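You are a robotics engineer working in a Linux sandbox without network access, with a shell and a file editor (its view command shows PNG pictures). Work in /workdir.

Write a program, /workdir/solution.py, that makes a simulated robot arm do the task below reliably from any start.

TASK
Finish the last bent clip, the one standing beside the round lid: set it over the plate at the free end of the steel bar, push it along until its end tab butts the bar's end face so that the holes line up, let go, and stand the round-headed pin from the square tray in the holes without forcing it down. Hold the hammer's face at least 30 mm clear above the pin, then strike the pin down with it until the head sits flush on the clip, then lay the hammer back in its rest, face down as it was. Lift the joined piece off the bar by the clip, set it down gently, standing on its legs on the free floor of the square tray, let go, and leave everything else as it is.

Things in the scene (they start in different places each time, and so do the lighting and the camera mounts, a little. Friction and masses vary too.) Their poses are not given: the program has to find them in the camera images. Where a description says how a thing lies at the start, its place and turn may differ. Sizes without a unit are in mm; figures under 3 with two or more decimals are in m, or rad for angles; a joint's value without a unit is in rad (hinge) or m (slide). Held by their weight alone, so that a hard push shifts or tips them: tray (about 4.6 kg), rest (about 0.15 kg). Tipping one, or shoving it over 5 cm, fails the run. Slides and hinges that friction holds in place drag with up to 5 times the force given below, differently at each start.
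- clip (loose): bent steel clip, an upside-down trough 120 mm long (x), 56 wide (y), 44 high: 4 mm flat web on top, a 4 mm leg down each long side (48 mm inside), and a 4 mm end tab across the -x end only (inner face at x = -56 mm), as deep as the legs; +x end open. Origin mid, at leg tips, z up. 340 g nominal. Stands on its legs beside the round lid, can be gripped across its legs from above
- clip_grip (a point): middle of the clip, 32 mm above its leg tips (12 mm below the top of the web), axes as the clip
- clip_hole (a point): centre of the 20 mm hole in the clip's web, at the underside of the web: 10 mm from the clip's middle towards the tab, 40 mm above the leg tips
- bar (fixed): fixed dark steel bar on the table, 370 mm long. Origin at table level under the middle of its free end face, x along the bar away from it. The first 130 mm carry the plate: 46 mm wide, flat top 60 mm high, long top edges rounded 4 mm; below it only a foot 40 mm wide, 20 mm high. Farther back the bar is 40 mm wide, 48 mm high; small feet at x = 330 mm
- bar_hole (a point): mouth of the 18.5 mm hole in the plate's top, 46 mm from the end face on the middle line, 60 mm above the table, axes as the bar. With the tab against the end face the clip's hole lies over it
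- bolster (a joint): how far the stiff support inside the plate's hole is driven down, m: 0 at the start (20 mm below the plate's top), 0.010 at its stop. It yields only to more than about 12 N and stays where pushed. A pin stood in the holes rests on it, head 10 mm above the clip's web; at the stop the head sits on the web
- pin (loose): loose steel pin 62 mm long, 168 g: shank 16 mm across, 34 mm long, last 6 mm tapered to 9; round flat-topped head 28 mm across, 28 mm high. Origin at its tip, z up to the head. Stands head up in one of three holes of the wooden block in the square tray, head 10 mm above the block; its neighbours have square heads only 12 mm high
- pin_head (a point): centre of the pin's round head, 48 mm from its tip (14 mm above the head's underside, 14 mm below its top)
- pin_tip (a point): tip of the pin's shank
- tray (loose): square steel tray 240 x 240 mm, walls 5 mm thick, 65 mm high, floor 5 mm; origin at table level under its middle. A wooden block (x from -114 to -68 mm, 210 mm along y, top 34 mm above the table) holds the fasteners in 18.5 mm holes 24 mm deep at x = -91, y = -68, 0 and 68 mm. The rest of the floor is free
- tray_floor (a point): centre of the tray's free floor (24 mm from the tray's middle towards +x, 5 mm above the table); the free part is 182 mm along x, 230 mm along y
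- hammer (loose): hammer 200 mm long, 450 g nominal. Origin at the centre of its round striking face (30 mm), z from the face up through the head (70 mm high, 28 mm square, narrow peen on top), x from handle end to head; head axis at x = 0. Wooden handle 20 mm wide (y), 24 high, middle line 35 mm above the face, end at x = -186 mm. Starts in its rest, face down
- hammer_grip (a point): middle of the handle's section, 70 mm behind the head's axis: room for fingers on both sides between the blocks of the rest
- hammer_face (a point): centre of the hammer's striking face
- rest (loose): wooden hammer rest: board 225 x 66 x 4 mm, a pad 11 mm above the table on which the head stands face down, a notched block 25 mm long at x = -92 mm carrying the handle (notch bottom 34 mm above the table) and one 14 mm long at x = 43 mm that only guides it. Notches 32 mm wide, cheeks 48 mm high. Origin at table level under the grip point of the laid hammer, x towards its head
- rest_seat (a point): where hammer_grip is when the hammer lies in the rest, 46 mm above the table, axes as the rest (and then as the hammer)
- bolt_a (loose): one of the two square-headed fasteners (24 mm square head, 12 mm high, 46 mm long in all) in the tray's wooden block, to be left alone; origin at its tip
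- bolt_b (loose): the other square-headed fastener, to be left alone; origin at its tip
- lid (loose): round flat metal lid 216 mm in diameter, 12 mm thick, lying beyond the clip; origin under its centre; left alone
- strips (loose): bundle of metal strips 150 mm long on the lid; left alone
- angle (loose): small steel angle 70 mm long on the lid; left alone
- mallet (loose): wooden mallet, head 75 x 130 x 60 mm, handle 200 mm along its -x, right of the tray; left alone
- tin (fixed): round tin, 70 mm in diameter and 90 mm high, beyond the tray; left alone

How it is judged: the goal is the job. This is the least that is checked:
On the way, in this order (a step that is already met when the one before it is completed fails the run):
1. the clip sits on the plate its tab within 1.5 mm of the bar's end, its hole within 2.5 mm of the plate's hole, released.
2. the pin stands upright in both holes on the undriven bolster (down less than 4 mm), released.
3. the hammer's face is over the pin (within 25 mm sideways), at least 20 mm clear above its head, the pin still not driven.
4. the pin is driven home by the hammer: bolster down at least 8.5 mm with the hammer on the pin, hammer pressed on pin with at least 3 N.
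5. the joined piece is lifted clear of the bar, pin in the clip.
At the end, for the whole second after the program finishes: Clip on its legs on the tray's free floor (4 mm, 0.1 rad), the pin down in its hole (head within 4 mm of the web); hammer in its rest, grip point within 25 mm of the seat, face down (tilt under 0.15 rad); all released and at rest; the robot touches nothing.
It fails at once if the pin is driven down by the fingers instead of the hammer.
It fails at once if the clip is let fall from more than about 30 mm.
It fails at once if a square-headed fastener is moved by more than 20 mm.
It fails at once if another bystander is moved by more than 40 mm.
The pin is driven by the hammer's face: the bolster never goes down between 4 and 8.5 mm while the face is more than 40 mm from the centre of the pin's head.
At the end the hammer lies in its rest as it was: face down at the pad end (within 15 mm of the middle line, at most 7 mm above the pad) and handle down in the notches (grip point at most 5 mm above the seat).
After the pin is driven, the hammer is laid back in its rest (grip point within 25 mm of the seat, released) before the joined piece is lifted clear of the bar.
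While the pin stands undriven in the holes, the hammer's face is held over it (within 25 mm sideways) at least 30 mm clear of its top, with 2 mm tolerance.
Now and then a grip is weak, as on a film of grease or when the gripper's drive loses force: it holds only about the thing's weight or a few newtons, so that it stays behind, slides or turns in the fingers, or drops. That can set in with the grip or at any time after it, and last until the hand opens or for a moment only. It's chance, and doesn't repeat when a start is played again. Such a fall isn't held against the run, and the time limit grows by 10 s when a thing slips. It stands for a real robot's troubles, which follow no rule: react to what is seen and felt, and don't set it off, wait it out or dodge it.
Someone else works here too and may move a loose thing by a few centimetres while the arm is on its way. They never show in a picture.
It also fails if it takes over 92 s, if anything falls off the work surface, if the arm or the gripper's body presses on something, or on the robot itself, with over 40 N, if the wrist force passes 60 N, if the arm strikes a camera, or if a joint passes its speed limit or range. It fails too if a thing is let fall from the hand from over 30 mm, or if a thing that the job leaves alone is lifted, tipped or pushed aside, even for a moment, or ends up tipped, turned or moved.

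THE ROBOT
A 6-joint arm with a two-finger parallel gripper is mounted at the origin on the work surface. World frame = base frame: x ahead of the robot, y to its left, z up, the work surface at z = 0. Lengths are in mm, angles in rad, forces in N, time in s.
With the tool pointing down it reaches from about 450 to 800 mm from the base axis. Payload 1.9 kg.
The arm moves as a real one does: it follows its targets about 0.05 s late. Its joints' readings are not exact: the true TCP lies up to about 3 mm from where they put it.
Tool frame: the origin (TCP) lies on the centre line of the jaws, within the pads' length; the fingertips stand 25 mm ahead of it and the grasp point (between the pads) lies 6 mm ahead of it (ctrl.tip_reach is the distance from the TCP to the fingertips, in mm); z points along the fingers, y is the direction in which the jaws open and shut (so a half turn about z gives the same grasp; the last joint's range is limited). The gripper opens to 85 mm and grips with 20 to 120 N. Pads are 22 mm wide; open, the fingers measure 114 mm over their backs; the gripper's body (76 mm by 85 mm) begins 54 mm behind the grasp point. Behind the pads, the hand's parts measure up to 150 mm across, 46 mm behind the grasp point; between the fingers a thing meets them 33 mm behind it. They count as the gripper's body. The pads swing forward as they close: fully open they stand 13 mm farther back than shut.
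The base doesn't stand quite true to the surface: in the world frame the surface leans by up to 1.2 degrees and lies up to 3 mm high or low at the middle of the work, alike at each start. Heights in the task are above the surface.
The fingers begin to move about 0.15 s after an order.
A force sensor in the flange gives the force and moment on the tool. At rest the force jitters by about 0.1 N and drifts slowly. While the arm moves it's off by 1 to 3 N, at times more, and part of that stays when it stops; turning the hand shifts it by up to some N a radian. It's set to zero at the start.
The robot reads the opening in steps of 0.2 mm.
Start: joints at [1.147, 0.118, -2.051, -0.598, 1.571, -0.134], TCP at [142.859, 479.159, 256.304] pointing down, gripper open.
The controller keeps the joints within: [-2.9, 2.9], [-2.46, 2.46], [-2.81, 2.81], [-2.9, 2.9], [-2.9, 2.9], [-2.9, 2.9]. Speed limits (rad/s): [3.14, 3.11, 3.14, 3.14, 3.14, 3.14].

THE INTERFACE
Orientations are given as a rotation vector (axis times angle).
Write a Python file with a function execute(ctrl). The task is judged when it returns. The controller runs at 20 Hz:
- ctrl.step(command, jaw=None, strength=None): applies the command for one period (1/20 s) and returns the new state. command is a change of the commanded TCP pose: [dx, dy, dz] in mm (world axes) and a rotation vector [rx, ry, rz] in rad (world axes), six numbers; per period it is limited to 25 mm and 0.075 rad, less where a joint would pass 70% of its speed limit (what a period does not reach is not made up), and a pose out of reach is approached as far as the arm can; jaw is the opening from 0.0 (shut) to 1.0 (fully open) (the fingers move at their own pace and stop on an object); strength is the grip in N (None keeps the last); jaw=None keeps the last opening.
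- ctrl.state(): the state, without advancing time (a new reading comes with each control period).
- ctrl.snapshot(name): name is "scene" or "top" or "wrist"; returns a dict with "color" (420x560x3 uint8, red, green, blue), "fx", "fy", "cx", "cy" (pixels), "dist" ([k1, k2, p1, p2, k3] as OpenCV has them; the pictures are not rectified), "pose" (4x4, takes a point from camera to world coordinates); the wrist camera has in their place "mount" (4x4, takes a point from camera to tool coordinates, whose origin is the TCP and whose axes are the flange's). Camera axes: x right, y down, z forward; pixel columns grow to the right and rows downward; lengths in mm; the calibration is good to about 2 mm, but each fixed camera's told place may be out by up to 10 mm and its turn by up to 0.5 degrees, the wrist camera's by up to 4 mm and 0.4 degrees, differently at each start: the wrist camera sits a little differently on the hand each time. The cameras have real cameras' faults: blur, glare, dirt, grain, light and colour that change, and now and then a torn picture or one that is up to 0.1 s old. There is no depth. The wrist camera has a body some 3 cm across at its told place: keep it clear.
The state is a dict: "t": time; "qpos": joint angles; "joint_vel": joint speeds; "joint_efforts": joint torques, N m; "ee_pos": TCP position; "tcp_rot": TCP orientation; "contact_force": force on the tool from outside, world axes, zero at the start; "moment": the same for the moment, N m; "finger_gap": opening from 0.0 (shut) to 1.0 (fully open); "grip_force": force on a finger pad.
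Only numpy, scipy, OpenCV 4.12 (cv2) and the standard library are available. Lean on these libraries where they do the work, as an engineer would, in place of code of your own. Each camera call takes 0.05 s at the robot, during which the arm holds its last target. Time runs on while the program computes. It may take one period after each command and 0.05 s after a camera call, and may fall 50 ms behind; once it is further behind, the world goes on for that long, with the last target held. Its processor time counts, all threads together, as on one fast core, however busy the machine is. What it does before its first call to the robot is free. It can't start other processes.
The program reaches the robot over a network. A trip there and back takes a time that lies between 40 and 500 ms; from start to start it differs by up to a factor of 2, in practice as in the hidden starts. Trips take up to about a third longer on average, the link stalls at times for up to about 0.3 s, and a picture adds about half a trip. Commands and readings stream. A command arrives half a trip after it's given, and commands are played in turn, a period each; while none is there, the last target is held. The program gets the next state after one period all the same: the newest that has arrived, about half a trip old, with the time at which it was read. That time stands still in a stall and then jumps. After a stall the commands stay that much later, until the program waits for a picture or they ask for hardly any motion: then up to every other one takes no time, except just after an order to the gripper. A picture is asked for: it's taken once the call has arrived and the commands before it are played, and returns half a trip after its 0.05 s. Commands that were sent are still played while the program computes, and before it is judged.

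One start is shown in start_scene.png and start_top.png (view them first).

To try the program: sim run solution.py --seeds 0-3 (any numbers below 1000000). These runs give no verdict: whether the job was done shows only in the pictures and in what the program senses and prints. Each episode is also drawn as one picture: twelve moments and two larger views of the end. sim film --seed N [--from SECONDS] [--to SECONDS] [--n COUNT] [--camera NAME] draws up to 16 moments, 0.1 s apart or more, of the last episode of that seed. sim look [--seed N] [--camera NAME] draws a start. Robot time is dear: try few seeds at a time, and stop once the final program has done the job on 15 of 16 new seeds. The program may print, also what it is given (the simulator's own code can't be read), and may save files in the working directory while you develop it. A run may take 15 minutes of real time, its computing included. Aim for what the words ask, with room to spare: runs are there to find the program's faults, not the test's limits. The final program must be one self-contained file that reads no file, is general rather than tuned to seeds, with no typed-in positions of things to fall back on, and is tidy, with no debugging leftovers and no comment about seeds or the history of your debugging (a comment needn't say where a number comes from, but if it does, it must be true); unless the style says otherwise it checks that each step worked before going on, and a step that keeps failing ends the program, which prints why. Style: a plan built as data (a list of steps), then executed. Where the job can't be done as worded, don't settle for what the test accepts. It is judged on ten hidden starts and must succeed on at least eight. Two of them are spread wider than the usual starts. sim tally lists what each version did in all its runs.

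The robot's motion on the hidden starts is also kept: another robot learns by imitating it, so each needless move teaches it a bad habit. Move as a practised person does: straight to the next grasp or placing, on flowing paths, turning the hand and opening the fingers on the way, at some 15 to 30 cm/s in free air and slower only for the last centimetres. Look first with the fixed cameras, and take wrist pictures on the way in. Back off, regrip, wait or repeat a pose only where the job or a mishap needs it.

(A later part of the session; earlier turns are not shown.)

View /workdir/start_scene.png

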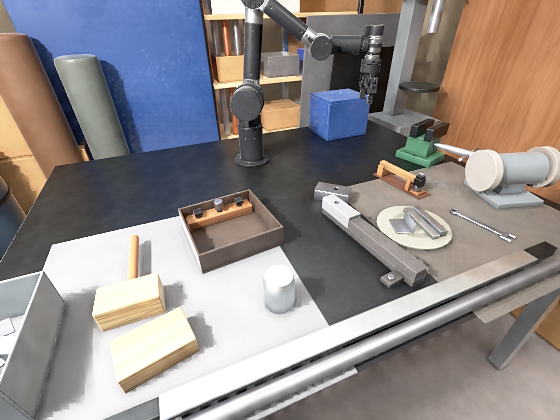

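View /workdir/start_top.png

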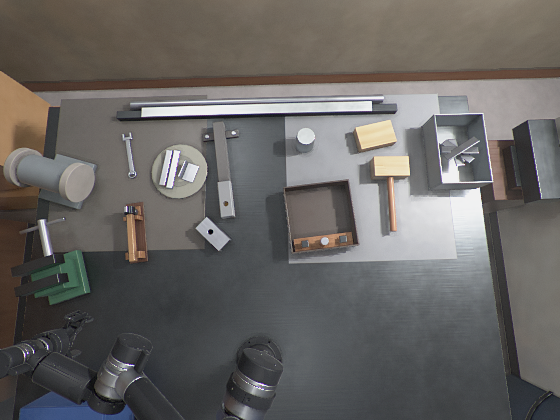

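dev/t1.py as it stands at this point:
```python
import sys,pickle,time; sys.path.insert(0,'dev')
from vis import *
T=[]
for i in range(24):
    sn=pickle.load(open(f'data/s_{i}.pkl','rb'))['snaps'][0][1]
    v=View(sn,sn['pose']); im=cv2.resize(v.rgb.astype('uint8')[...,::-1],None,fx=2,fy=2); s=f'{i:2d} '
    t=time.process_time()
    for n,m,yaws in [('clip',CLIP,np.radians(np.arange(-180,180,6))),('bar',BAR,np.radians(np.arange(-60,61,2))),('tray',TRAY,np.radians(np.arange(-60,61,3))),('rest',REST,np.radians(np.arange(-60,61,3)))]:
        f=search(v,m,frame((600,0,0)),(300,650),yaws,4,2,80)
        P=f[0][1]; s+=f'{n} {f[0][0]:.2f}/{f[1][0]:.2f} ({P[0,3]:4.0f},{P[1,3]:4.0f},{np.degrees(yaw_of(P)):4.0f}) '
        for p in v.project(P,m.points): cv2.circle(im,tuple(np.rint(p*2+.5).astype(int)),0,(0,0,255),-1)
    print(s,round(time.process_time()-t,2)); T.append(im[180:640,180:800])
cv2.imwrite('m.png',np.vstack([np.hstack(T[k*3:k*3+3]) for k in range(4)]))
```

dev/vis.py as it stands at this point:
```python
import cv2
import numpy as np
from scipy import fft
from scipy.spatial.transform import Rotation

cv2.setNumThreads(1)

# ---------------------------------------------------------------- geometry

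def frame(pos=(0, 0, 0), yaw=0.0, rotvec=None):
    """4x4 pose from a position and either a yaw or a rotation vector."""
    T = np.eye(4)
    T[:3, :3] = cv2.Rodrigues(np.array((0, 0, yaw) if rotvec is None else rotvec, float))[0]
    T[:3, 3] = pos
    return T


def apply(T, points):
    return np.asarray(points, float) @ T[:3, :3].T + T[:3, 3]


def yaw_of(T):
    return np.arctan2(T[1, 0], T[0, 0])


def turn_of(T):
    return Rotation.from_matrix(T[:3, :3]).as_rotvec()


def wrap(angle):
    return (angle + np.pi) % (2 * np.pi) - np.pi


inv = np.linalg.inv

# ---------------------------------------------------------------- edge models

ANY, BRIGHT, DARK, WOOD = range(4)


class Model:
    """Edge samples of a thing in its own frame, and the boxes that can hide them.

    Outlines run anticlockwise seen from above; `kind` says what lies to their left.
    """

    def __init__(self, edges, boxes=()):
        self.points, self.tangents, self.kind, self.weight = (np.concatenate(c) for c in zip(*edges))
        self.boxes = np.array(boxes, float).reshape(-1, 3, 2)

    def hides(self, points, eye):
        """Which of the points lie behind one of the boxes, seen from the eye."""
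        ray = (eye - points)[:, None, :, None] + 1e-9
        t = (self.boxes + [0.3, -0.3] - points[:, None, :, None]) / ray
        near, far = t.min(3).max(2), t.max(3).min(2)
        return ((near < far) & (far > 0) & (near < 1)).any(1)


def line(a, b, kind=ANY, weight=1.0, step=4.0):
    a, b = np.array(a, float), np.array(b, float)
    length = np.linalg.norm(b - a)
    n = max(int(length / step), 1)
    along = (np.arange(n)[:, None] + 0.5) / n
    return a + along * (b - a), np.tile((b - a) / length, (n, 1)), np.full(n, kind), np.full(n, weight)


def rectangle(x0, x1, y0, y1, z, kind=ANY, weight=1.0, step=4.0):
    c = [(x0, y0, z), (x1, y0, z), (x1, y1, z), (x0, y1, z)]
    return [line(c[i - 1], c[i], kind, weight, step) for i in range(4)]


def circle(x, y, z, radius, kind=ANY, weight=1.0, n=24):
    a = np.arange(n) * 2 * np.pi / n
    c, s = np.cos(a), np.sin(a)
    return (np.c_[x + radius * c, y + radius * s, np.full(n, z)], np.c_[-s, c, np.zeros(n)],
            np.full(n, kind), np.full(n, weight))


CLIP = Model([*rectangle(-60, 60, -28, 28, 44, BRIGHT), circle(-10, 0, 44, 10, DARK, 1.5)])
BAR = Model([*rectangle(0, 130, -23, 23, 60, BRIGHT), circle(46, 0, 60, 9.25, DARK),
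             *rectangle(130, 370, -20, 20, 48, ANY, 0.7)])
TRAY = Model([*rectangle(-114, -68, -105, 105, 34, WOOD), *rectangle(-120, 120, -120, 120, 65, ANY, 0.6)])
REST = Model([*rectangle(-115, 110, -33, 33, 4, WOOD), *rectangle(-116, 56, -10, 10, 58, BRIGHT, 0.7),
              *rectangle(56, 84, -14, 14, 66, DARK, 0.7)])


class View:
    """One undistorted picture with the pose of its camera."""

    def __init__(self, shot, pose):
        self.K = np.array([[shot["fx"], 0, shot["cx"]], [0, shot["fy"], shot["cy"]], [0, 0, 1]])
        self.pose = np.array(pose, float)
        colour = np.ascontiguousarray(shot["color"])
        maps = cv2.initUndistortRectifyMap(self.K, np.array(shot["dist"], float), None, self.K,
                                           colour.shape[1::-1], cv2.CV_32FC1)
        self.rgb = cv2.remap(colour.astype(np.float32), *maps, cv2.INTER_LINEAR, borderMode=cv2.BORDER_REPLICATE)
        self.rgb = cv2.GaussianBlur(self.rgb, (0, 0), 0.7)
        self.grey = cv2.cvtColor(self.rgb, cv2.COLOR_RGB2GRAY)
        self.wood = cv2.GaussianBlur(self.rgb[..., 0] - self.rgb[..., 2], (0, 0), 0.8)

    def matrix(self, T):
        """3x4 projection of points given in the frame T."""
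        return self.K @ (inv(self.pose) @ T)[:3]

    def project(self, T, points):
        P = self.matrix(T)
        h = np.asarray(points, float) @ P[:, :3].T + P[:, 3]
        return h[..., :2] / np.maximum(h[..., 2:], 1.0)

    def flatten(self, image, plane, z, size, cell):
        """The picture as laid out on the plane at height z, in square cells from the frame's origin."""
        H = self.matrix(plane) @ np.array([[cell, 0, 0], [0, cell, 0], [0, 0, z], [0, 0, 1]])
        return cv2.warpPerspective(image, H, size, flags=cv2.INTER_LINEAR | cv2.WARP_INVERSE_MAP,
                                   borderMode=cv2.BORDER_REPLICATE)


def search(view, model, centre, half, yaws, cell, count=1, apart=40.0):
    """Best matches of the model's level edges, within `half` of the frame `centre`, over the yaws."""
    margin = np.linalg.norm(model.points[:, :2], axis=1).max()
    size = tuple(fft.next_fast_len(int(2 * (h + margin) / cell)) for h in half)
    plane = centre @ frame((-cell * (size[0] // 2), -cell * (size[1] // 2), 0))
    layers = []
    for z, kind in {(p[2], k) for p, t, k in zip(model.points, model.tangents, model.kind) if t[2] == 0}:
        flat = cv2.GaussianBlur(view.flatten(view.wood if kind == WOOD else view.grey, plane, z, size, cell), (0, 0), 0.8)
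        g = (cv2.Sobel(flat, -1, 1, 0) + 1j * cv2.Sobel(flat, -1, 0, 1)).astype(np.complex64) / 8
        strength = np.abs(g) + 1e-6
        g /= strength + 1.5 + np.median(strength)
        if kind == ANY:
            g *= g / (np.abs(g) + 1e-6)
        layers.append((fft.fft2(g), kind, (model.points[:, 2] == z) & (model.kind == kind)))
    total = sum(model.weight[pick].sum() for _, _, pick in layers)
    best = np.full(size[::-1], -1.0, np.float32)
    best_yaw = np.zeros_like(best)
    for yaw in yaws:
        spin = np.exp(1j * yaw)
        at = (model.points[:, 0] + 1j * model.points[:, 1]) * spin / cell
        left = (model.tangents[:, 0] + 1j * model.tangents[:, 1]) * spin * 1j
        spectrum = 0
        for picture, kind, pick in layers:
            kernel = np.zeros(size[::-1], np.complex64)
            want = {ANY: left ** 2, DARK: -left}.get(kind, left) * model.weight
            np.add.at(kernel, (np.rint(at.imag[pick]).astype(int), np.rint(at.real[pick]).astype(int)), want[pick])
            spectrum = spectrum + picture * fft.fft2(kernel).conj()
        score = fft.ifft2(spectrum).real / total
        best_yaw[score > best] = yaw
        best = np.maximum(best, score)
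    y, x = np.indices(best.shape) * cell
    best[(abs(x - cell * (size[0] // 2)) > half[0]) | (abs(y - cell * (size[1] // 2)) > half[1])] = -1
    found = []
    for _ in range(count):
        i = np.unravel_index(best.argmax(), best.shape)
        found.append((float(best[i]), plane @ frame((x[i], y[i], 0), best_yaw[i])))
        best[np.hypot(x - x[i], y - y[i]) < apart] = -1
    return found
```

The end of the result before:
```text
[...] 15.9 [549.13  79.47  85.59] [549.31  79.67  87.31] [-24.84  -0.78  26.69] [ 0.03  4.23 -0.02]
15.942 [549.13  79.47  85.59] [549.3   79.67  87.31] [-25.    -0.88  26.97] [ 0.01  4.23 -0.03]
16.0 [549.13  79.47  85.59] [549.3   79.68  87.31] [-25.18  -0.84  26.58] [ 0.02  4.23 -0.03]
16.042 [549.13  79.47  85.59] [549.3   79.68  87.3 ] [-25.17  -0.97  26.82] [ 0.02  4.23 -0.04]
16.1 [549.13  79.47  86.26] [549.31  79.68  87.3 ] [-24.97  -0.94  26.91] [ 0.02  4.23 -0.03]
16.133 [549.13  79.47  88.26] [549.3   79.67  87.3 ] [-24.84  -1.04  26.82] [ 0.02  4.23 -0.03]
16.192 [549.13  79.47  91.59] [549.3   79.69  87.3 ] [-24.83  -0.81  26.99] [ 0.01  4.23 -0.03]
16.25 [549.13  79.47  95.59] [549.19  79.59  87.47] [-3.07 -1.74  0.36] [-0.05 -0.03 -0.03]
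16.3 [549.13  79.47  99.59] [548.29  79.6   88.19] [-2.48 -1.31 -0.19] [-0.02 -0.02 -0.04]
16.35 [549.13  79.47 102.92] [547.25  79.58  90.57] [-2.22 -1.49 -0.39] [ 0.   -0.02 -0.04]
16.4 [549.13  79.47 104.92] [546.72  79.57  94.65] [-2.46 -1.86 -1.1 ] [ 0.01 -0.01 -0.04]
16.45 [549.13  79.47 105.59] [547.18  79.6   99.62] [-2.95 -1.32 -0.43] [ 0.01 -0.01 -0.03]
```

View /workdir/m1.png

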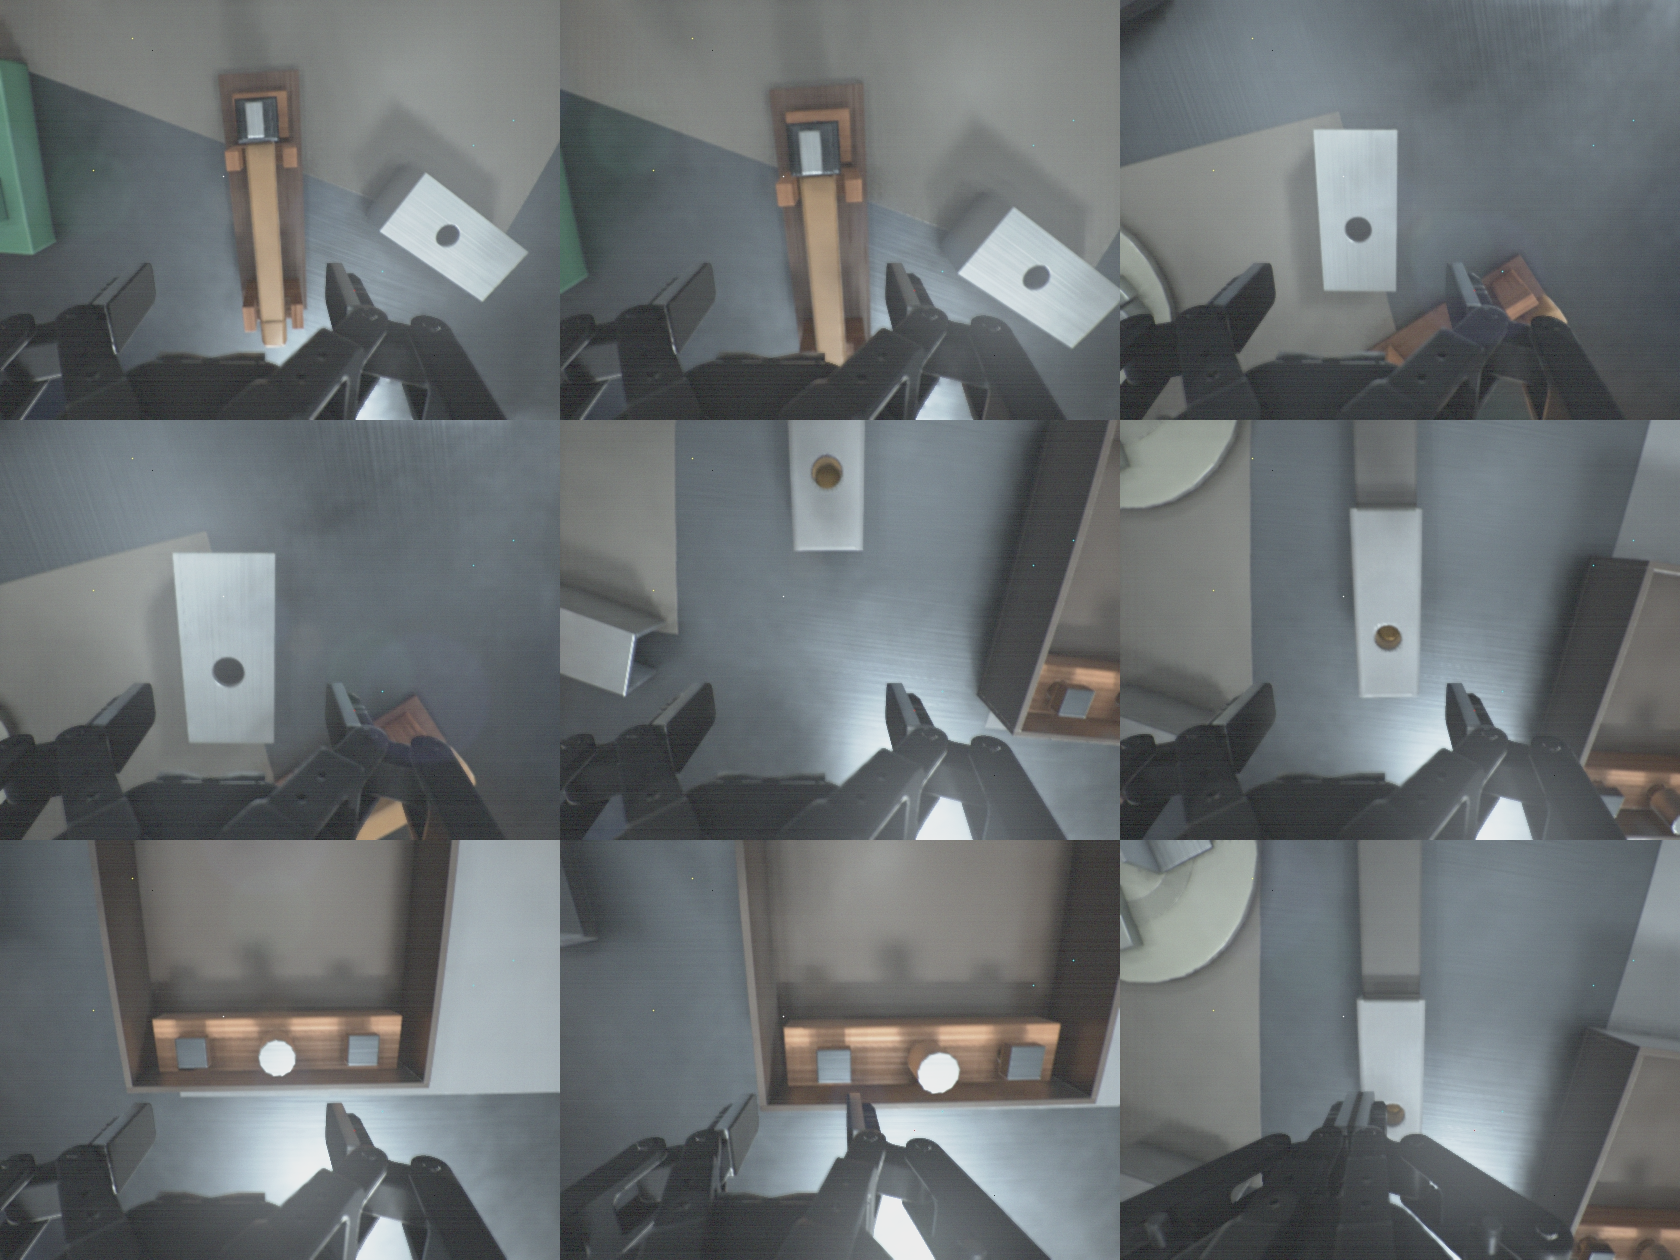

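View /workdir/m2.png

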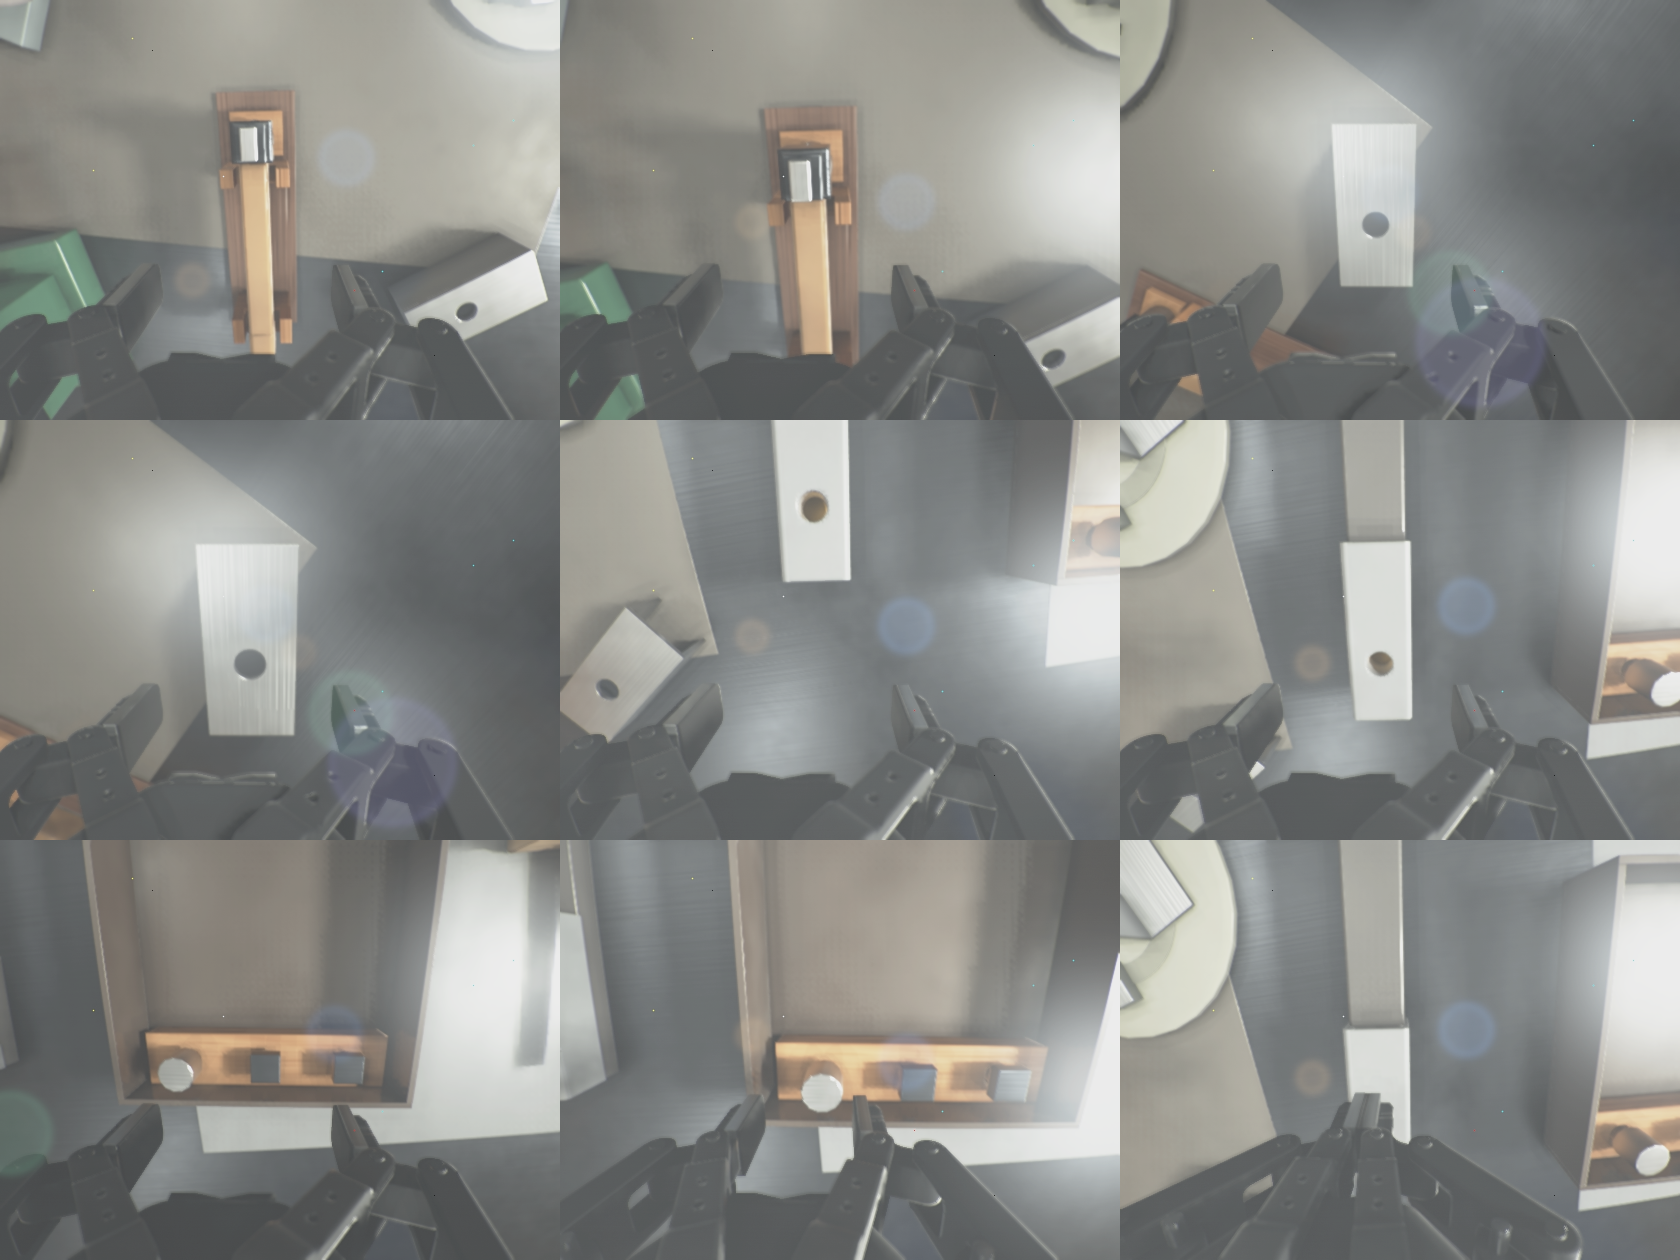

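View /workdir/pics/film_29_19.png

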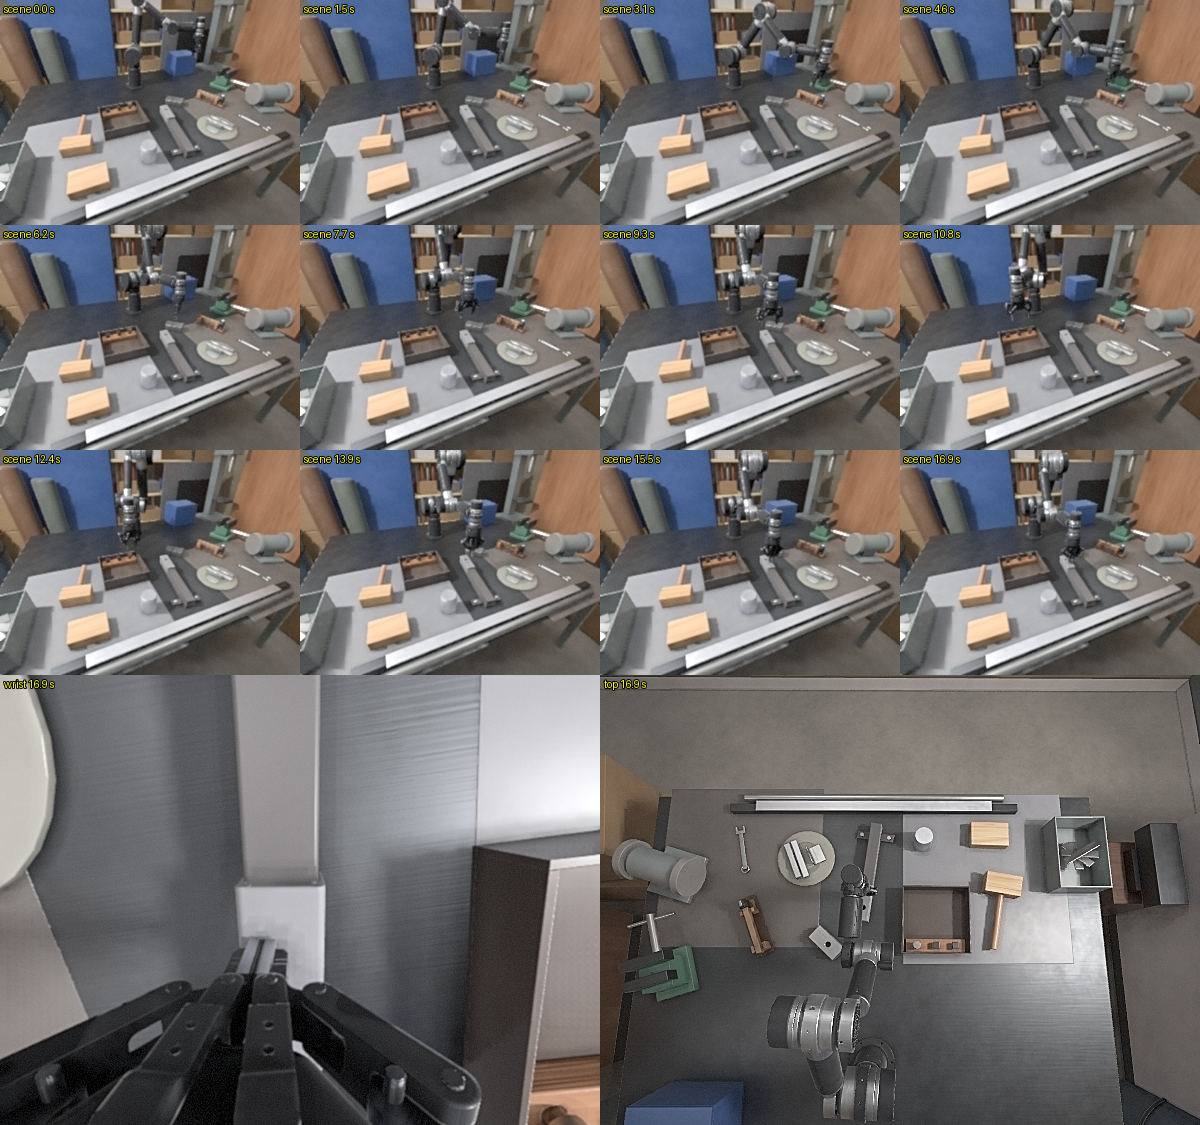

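```bash
cd /workdir; cat >> dev/vis.py <<'E'


def trace(view, model, T, reach, use):
    """Look along each edge sample's normal for the edge: pixel found, normal, and how clear it is."""
    points, kind = model.points[use], model.kind[use]
    at = view.project(T, points)
    along = view.project(T, points + model.tangents[use]) - at
    along /= np.linalg.norm(along, axis=1, keepdims=True) + 1e-9
    left = np.c_[along[:, 1], -along[:, 0]]
    offsets = np.arange(-reach - 1.5, reach + 1.6, 0.5)
    profile = 0
    for shift in (-1.5, 0, 1.5):
        grid = ((at + shift * along)[:, None] + offsets[:, None] * left[:, None]).astype(np.float32)
        profile = profile + cv2.remap(view.rgb, grid, None, cv2.INTER_LINEAR, borderMode=cv2.BORDER_REPLICATE) / 3
    slope = (profile[:, 4:] - profile[:, :-4]) / 2
    offsets = offsets[2:-2]
    grey = slope.mean(2)
    answer = np.choose(kind[:, None], [np.sqrt((slope ** 2).mean(2)), grey, -grey, slope[..., 0] - slope[..., 2]])
    middle = answer[:, 1:-1]
    peak = (middle >= answer[:, :-2]) & (middle > answer[:, 2:]) & (middle > 0)
    merit = peak * middle / (abs(middle) + 4) * np.exp(-0.5 * (offsets[1:-1] / reach) ** 2)
    row, i = np.arange(len(at)), merit.argmax(1) + 1
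    a, b, c = answer[row, i - 1], answer[row, i], answer[row, i + 1]
    offset = offsets[i] + np.clip(0.25 * (a - c) / (a - 2 * b + c - 1e-6), -0.25, 0.25)
    clear = peak.any(1) * np.clip(b / 3, 0, 1) ** 2
    return at + offset[:, None] * left, left, clear


def fit(view, model, T, spread, reaches=(6, 4, 3, 2), pivot=(0, 0, 0), seen=None):
    """Refine the pose T on the picture's edges; `spread` is its doubt (mm, rad) in its own axes.

    Returns the pose and the share of the visible edge samples that lie on an edge.
    """
    spread = np.maximum(np.array(spread, float), 1e-6)
    start, back = T @ frame(pivot), frame(-np.array(pivot, float))

    def pose(x):
        return start @ frame(x[:3] * spread[:3], rotvec=x[3:] * spread[3:]) @ back

    at = view.project(T, model.points)
    use = ((at > 4) & (at < np.array(view.grey.shape[::-1]) - 5)).all(1)
    use &= ~model.hides(model.points, (inv(T) @ view.pose)[:3, 3])
    if seen is not None:
        use &= seen(apply(T, model.points))
    if use.sum() < 8:
        return T, 0.0
    x = np.zeros(6)
    for reach in reaches:
        found, normal, clear = trace(view, model, pose(x), reach, use)

        def gaps(x):
            return ((view.project(pose(x), model.points[use]) - found) * normal).sum(1)

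        slopes = approx_fprime(x, gaps, 1e-3)
        gap, step = gaps(x), np.zeros(6)
        for scale in np.geomspace(reach, reach / 4, 5):
            w = clear * model.weight[use] / (1 + ((gap + slopes @ step) / scale) ** 2) ** 2
            step = -np.linalg.solve(slopes.T * w @ slopes + np.eye(6), slopes.T * w @ gap + x)
        x = x + step
    return pose(x), float(np.average(clear * (abs(gaps(x)) < 1.2), weights=model.weight[use]))
E
sed -i 's/^from scipy import fft/from scipy import fft\nfrom scipy.optimize import approx_fprime/' dev/vis.py
cat > dev/hand.py <<'E'
import sys,pickle; sys.path.insert(0,'dev')
from vis import *
from scipy.optimize import least_squares
np.set_printoptions(precision=2,suppress=True,linewidth=200)
W=[pickle.load(open(f'data/s_{i}.pkl','rb'))['snaps'][2][1] for i in range(24)]
V=[View(w,w['mount']) for w in W]; M=np.array(W[4]['mount'])
def bp(u,v,x):
    p=cv2.undistortPoints(np.array([[[(u+.5)/3-.5,(v+.5)/3-.5+240]]]),V[0].K,np.array(W[0]['dist']))[0,0]
    d=M[:3,:3]@np.r_[p,1]; return M[:3,3]+d*(x-M[0,3])/d[0]
S=[((998,46,11),(1036,46,11)),((995,52,10),(991,148,-10)),((992,155,-11),(1007,214,-11)),((1040,48,11),(1054,74,11)),
((428,46,11),(468,46,11)),((479,62,9),(489,148,-10)),((486,162,-11),(402,290,-11)),((418,50,11),(385,80,11)),
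((988,222,19),(838,350,19)),((1184,207,7),(1241,220,7)),((1367,230,13),(1555,518,13)),((1268,191,13),(1330,199,13)),((1090,165,19),(1135,166,19)),
((218,194,19),(258,169,19)),((14,250,13),(58,207,13)),((75,195,13),(125,188,13)),((148,220,7),(203,210,7)),((396,298,19),(419,343,19)),
((520,292,30),(586,292,30)),((594,293,30),(660,306,30)),((670,306,30),(736,293,30)),((744,292,30),(816,292,30)),((514,294,30),(508,311,30)),((822,294,30),(824,313,30)),((502,315,30),(436,342,30))]
S=np.array([[bp(*a),bp(*b)] for a,b in S]); 
piv=M[:3,3]; sp=np.r_[3,3,3,.004,.004,.004]
def model(S): return Model([line(a,b,step=np.linalg.norm(b-a)/(n+.01)) for (a,b),n in zip(S,N)])
N=[int(np.clip(np.linalg.norm(np.diff(V[0].project(np.eye(4),s),axis=0))/3,3,12)) for s in S]
def calib(v,m):
    g=np.hypot(cv2.Sobel(v.grey,-1,1,0),cv2.Sobel(v.grey,-1,0,1))
    c=[fit(v,m,frame((x,y,0)),sp,(8,5,3,2),piv) for x in (-3,0,3) for y in (-3,0,3)]
    return max(c,key=lambda r:r[1])
for it in range(4):
    m=model(S); R=[calib(v,m) for v in V]
    print(np.array([r[1] for r in R]))
    obs=[trace(v,m,r[0],2.5,np.ones(len(m.points),bool)) for v,r in zip(V,R)]
    X0=np.array([np.r_[(frame(-piv)@r[0]@frame(piv))[:3,3],turn_of(r[0])] for r in R])
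    if it==0: S=apply(frame(piv)@frame(X0[:,:3].mean(0),rotvec=X0[:,3:].mean(0))@frame(-piv),S); X0-=X0.mean(0); S0=S.copy()
    seg=np.repeat(np.arange(len(S)),N); al=np.concatenate([(np.arange(n)+.5)/n for n in N])[:,None]
    def res(z):
        s=z[:S.size].reshape(S.shape); X=z[S.size:].reshape(-1,6); P=s[seg,0]*(1-al)+s[seg,1]*al
        r=[]
        for v,x,(f,n,c) in zip(V,X,obs):
            g=((v.project(frame(piv)@frame(x[:3],rotvec=x[3:])@frame(-piv),P)-f)*n).sum(1)*c
            r.append(g/np.sqrt(1+(g/.6)**2)/.5)
        d=(S0[:,1]-S0[:,0]); d/=np.linalg.norm(d,axis=1,keepdims=True)
        r+= [(X/np.r_[2,2,2,.003,.003,.003]).ravel(),(s-S0).ravel()/4,((s-S0)*d[:,None]).sum(2).ravel()*2]
        k=[s[0,:,0]-11,s[4,:,0]-11,s[2,:,0]+11,s[6,:,0]+11, s[0,:,2]-s[4,:,2],s[1,:,2]-s[5,:,2],s[1,:,1]+s[5,:,1],s[2,:,1]+s[6,:,1],s[18,:,0]-s[21,:,0],s[18,:,2]-s[21,:,2],s[22,:,1]+s[23,:,1],s[2,:,1]-42.5]
        r.append(np.concatenate(k)/.15)
        return np.concatenate(r)
    o=least_squares(res,np.r_[S.ravel(),X0.ravel()],x_scale='jac',max_nfev=12)
    S=o.x[:S.size].reshape(S.shape); X=o.x[S.size:].reshape(-1,6); print(o.cost,X.mean(0)*[1,1,1,57,57,57],X.std(0)*[1,1,1,57,57,57])
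print(S.reshape(-1,6)); print(X*[1,1,1,57,57,57]); pickle.dump((S,N),open('data/hand.pkl','wb'))
T=[]
for i in (0,3,8,9,12,18):
    im=cv2.resize(V[i].rgb.astype('uint8')[240:,:,::-1],None,fx=3,fy=3)
    for p in V[i].project(R[i][0],m.points): cv2.circle(im,tuple(np.rint((p-[0,240])*3+1).astype(int)),1,(0,0,255),-1)
    T.append(im[:400])
cv2.imwrite('m.png',np.vstack(T[:5]))
E
time python3 dev/hand.py
```

View /workdir/m.png

```text
[0.5  0.6  0.63 0.73 0.86 0.89 0.64 0.75 0.67 0.65 0.68 0.61 0.82 0.63 0.6  0.78 0.58 0.73 0.55 0.69 0.68 0.81 0.74 0.57]
868.5434261794867 [-1.02  0.65  0.59  0.01 -0.01  0.01] [1.27 0.94 1.31 0.21 0.25 0.16]
[0.74 0.76 0.78 0.81 0.77 0.75 0.81 0.86 0.7  0.73 0.85 0.81 0.79 0.78 0.75 0.87 0.77 0.79 0.67 0.83 0.77 0.91 0.82 0.68]
887.1994913233328 [-0.88  0.51  0.17  0.01 -0.01  0.01] [1.27 1.08 1.34 0.19 0.23 0.16]
[0.76 0.76 0.84 0.89 0.78 0.78 0.83 0.88 0.8  0.75 0.9  0.86 0.87 0.84 0.79 0.88 0.85 0.69 0.7  0.82 0.89 0.93 0.89 0.76]
794.8577655627415 [-0.85  0.53  0.48  0.01 -0.    0.01] [1.33 1.08 1.32 0.18 0.21 0.16]
[0.79 0.76 0.84 0.84 0.83 0.8  0.85 0.87 0.79 0.75 0.88 0.86 0.85 0.86 0.79 0.87 0.88 0.69 0.72 0.84 0.87 0.9  0.87 0.81]
794.2348107464028 [-0.84  0.51  0.32  0.01 -0.    0.01] [1.33 1.11 1.32 0.18 0.22 0.13]
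[[ 10.92  42.55   5.04  11.02  48.53   5.07]
 [  9.23  42.27   9.46 -11.7   42.59  10.63]
 [-11.    42.54  11.07 -11.07  42.29  -5.17]
 [ 10.25  48.88   6.06  10.36  49.    -2.72]
 [ 11.07 -47.62   5.08  10.97 -41.22   5.06]
 [  9.72 -42.2    9.48 -11.35 -42.58  10.63]
 [-10.98 -42.59   8.5  -10.97 -42.34 -22.54]
 [  9.4  -50.38   5.06   9.04 -49.95  -5.  ]
 [ 24.4   34.76 -51.24  25.5   21.33 -67.77]
 [  9.01  56.75 -34.22   9.79  62.11 -37.85]
 [ 11.85  72.91 -42.39  14.53  66.67 -74.92]
 [ 13.76  64.95 -37.81  13.5   71.06 -39.96]
 [ 19.73  43.89 -40.12  19.3   48.55 -40.89]
 [ 19.   -45.92 -44.73  19.49 -42.3  -40.88]
 [ 12.54 -68.58 -47.25  13.41 -69.57 -39.73]
 [ 14.13 -67.76 -40.14  15.39 -62.38 -40.33]
 [  9.43 -62.67 -37.81   9.3  -57.3  -35.64]
 [ 17.76 -19.91 -59.37  20.46 -16.1  -64.65]
 [ 23.04  -3.59 -63.58  24.64   0.34 -65.96]
 [ 24.79   2.4  -67.15  24.5    7.51 -66.35]
 [ 23.16   4.44 -65.31  22.52   8.43 -63.51]
 [ 23.    11.36 -63.61  24.87  16.2  -65.73]
 [  9.32 -14.17 -72.42   9.21 -14.5  -74.05]
 [ 21.87  14.26 -71.52  22.47  14.59 -73.25]
 [ 22.67  -9.35 -66.05  20.8  -14.03 -66.53]]
[[-2.09  1.83  0.39  0.01 -0.15 -0.08]
 [-1.99 -1.27  1.07  0.31 -0.07 -0.06]
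 [-2.62  1.11  1.83 -0.1  -0.26  0.2 ]
 [ 0.2   1.05 -0.46  0.16 -0.12 -0.07]
 [ 0.21  0.63  2.74  0.07  0.28 -0.12]
 [ 1.27  0.99  1.61 -0.19  0.59 -0.1 ]
 [ 0.18  1.96 -1.22  0.13 -0.26 -0.06]
 [-0.12 -0.56  0.22  0.1  -0.07 -0.16]
 [-1.31 -0.57  0.35 -0.04  0.06  0.28]
 [-0.76  1.8  -0.05 -0.11  0.22 -0.09]
 [-2.81 -0.96  2.83  0.35  0.09  0.08]
 [-3.12  0.99  2.41 -0.32 -0.12  0.01]
 [ 0.51  0.53 -1.11  0.12  0.12 -0.11]
 [-0.93  2.09 -0.44 -0.29  0.13 -0.01]
 [-1.81  1.57  0.52  0.07 -0.05 -0.1 ]
 [ 0.28 -2.06 -1.04  0.31 -0.02  0.04]
 [-2.1   0.09 -0.07 -0.01 -0.26  0.07]
 [ 1.8  -0.51 -2.1  -0.24  0.22  0.14]
 [-1.92  1.39 -0.6  -0.07 -0.39  0.17]
 [-1.57 -1.01  0.82  0.06  0.16  0.25]
 [ 0.32  0.89 -0.48  0.1  -0.12 -0.09]
 [ 0.68  0.36 -0.2  -0.16  0.12 -0.04]
 [-1.88  0.85  2.    0.04  0.11 -0.18]
 [-0.69  1.05 -1.25 -0.11 -0.31  0.23]]

real	0m50.381s
user	1m29.241s
sys	0m0.475s
```

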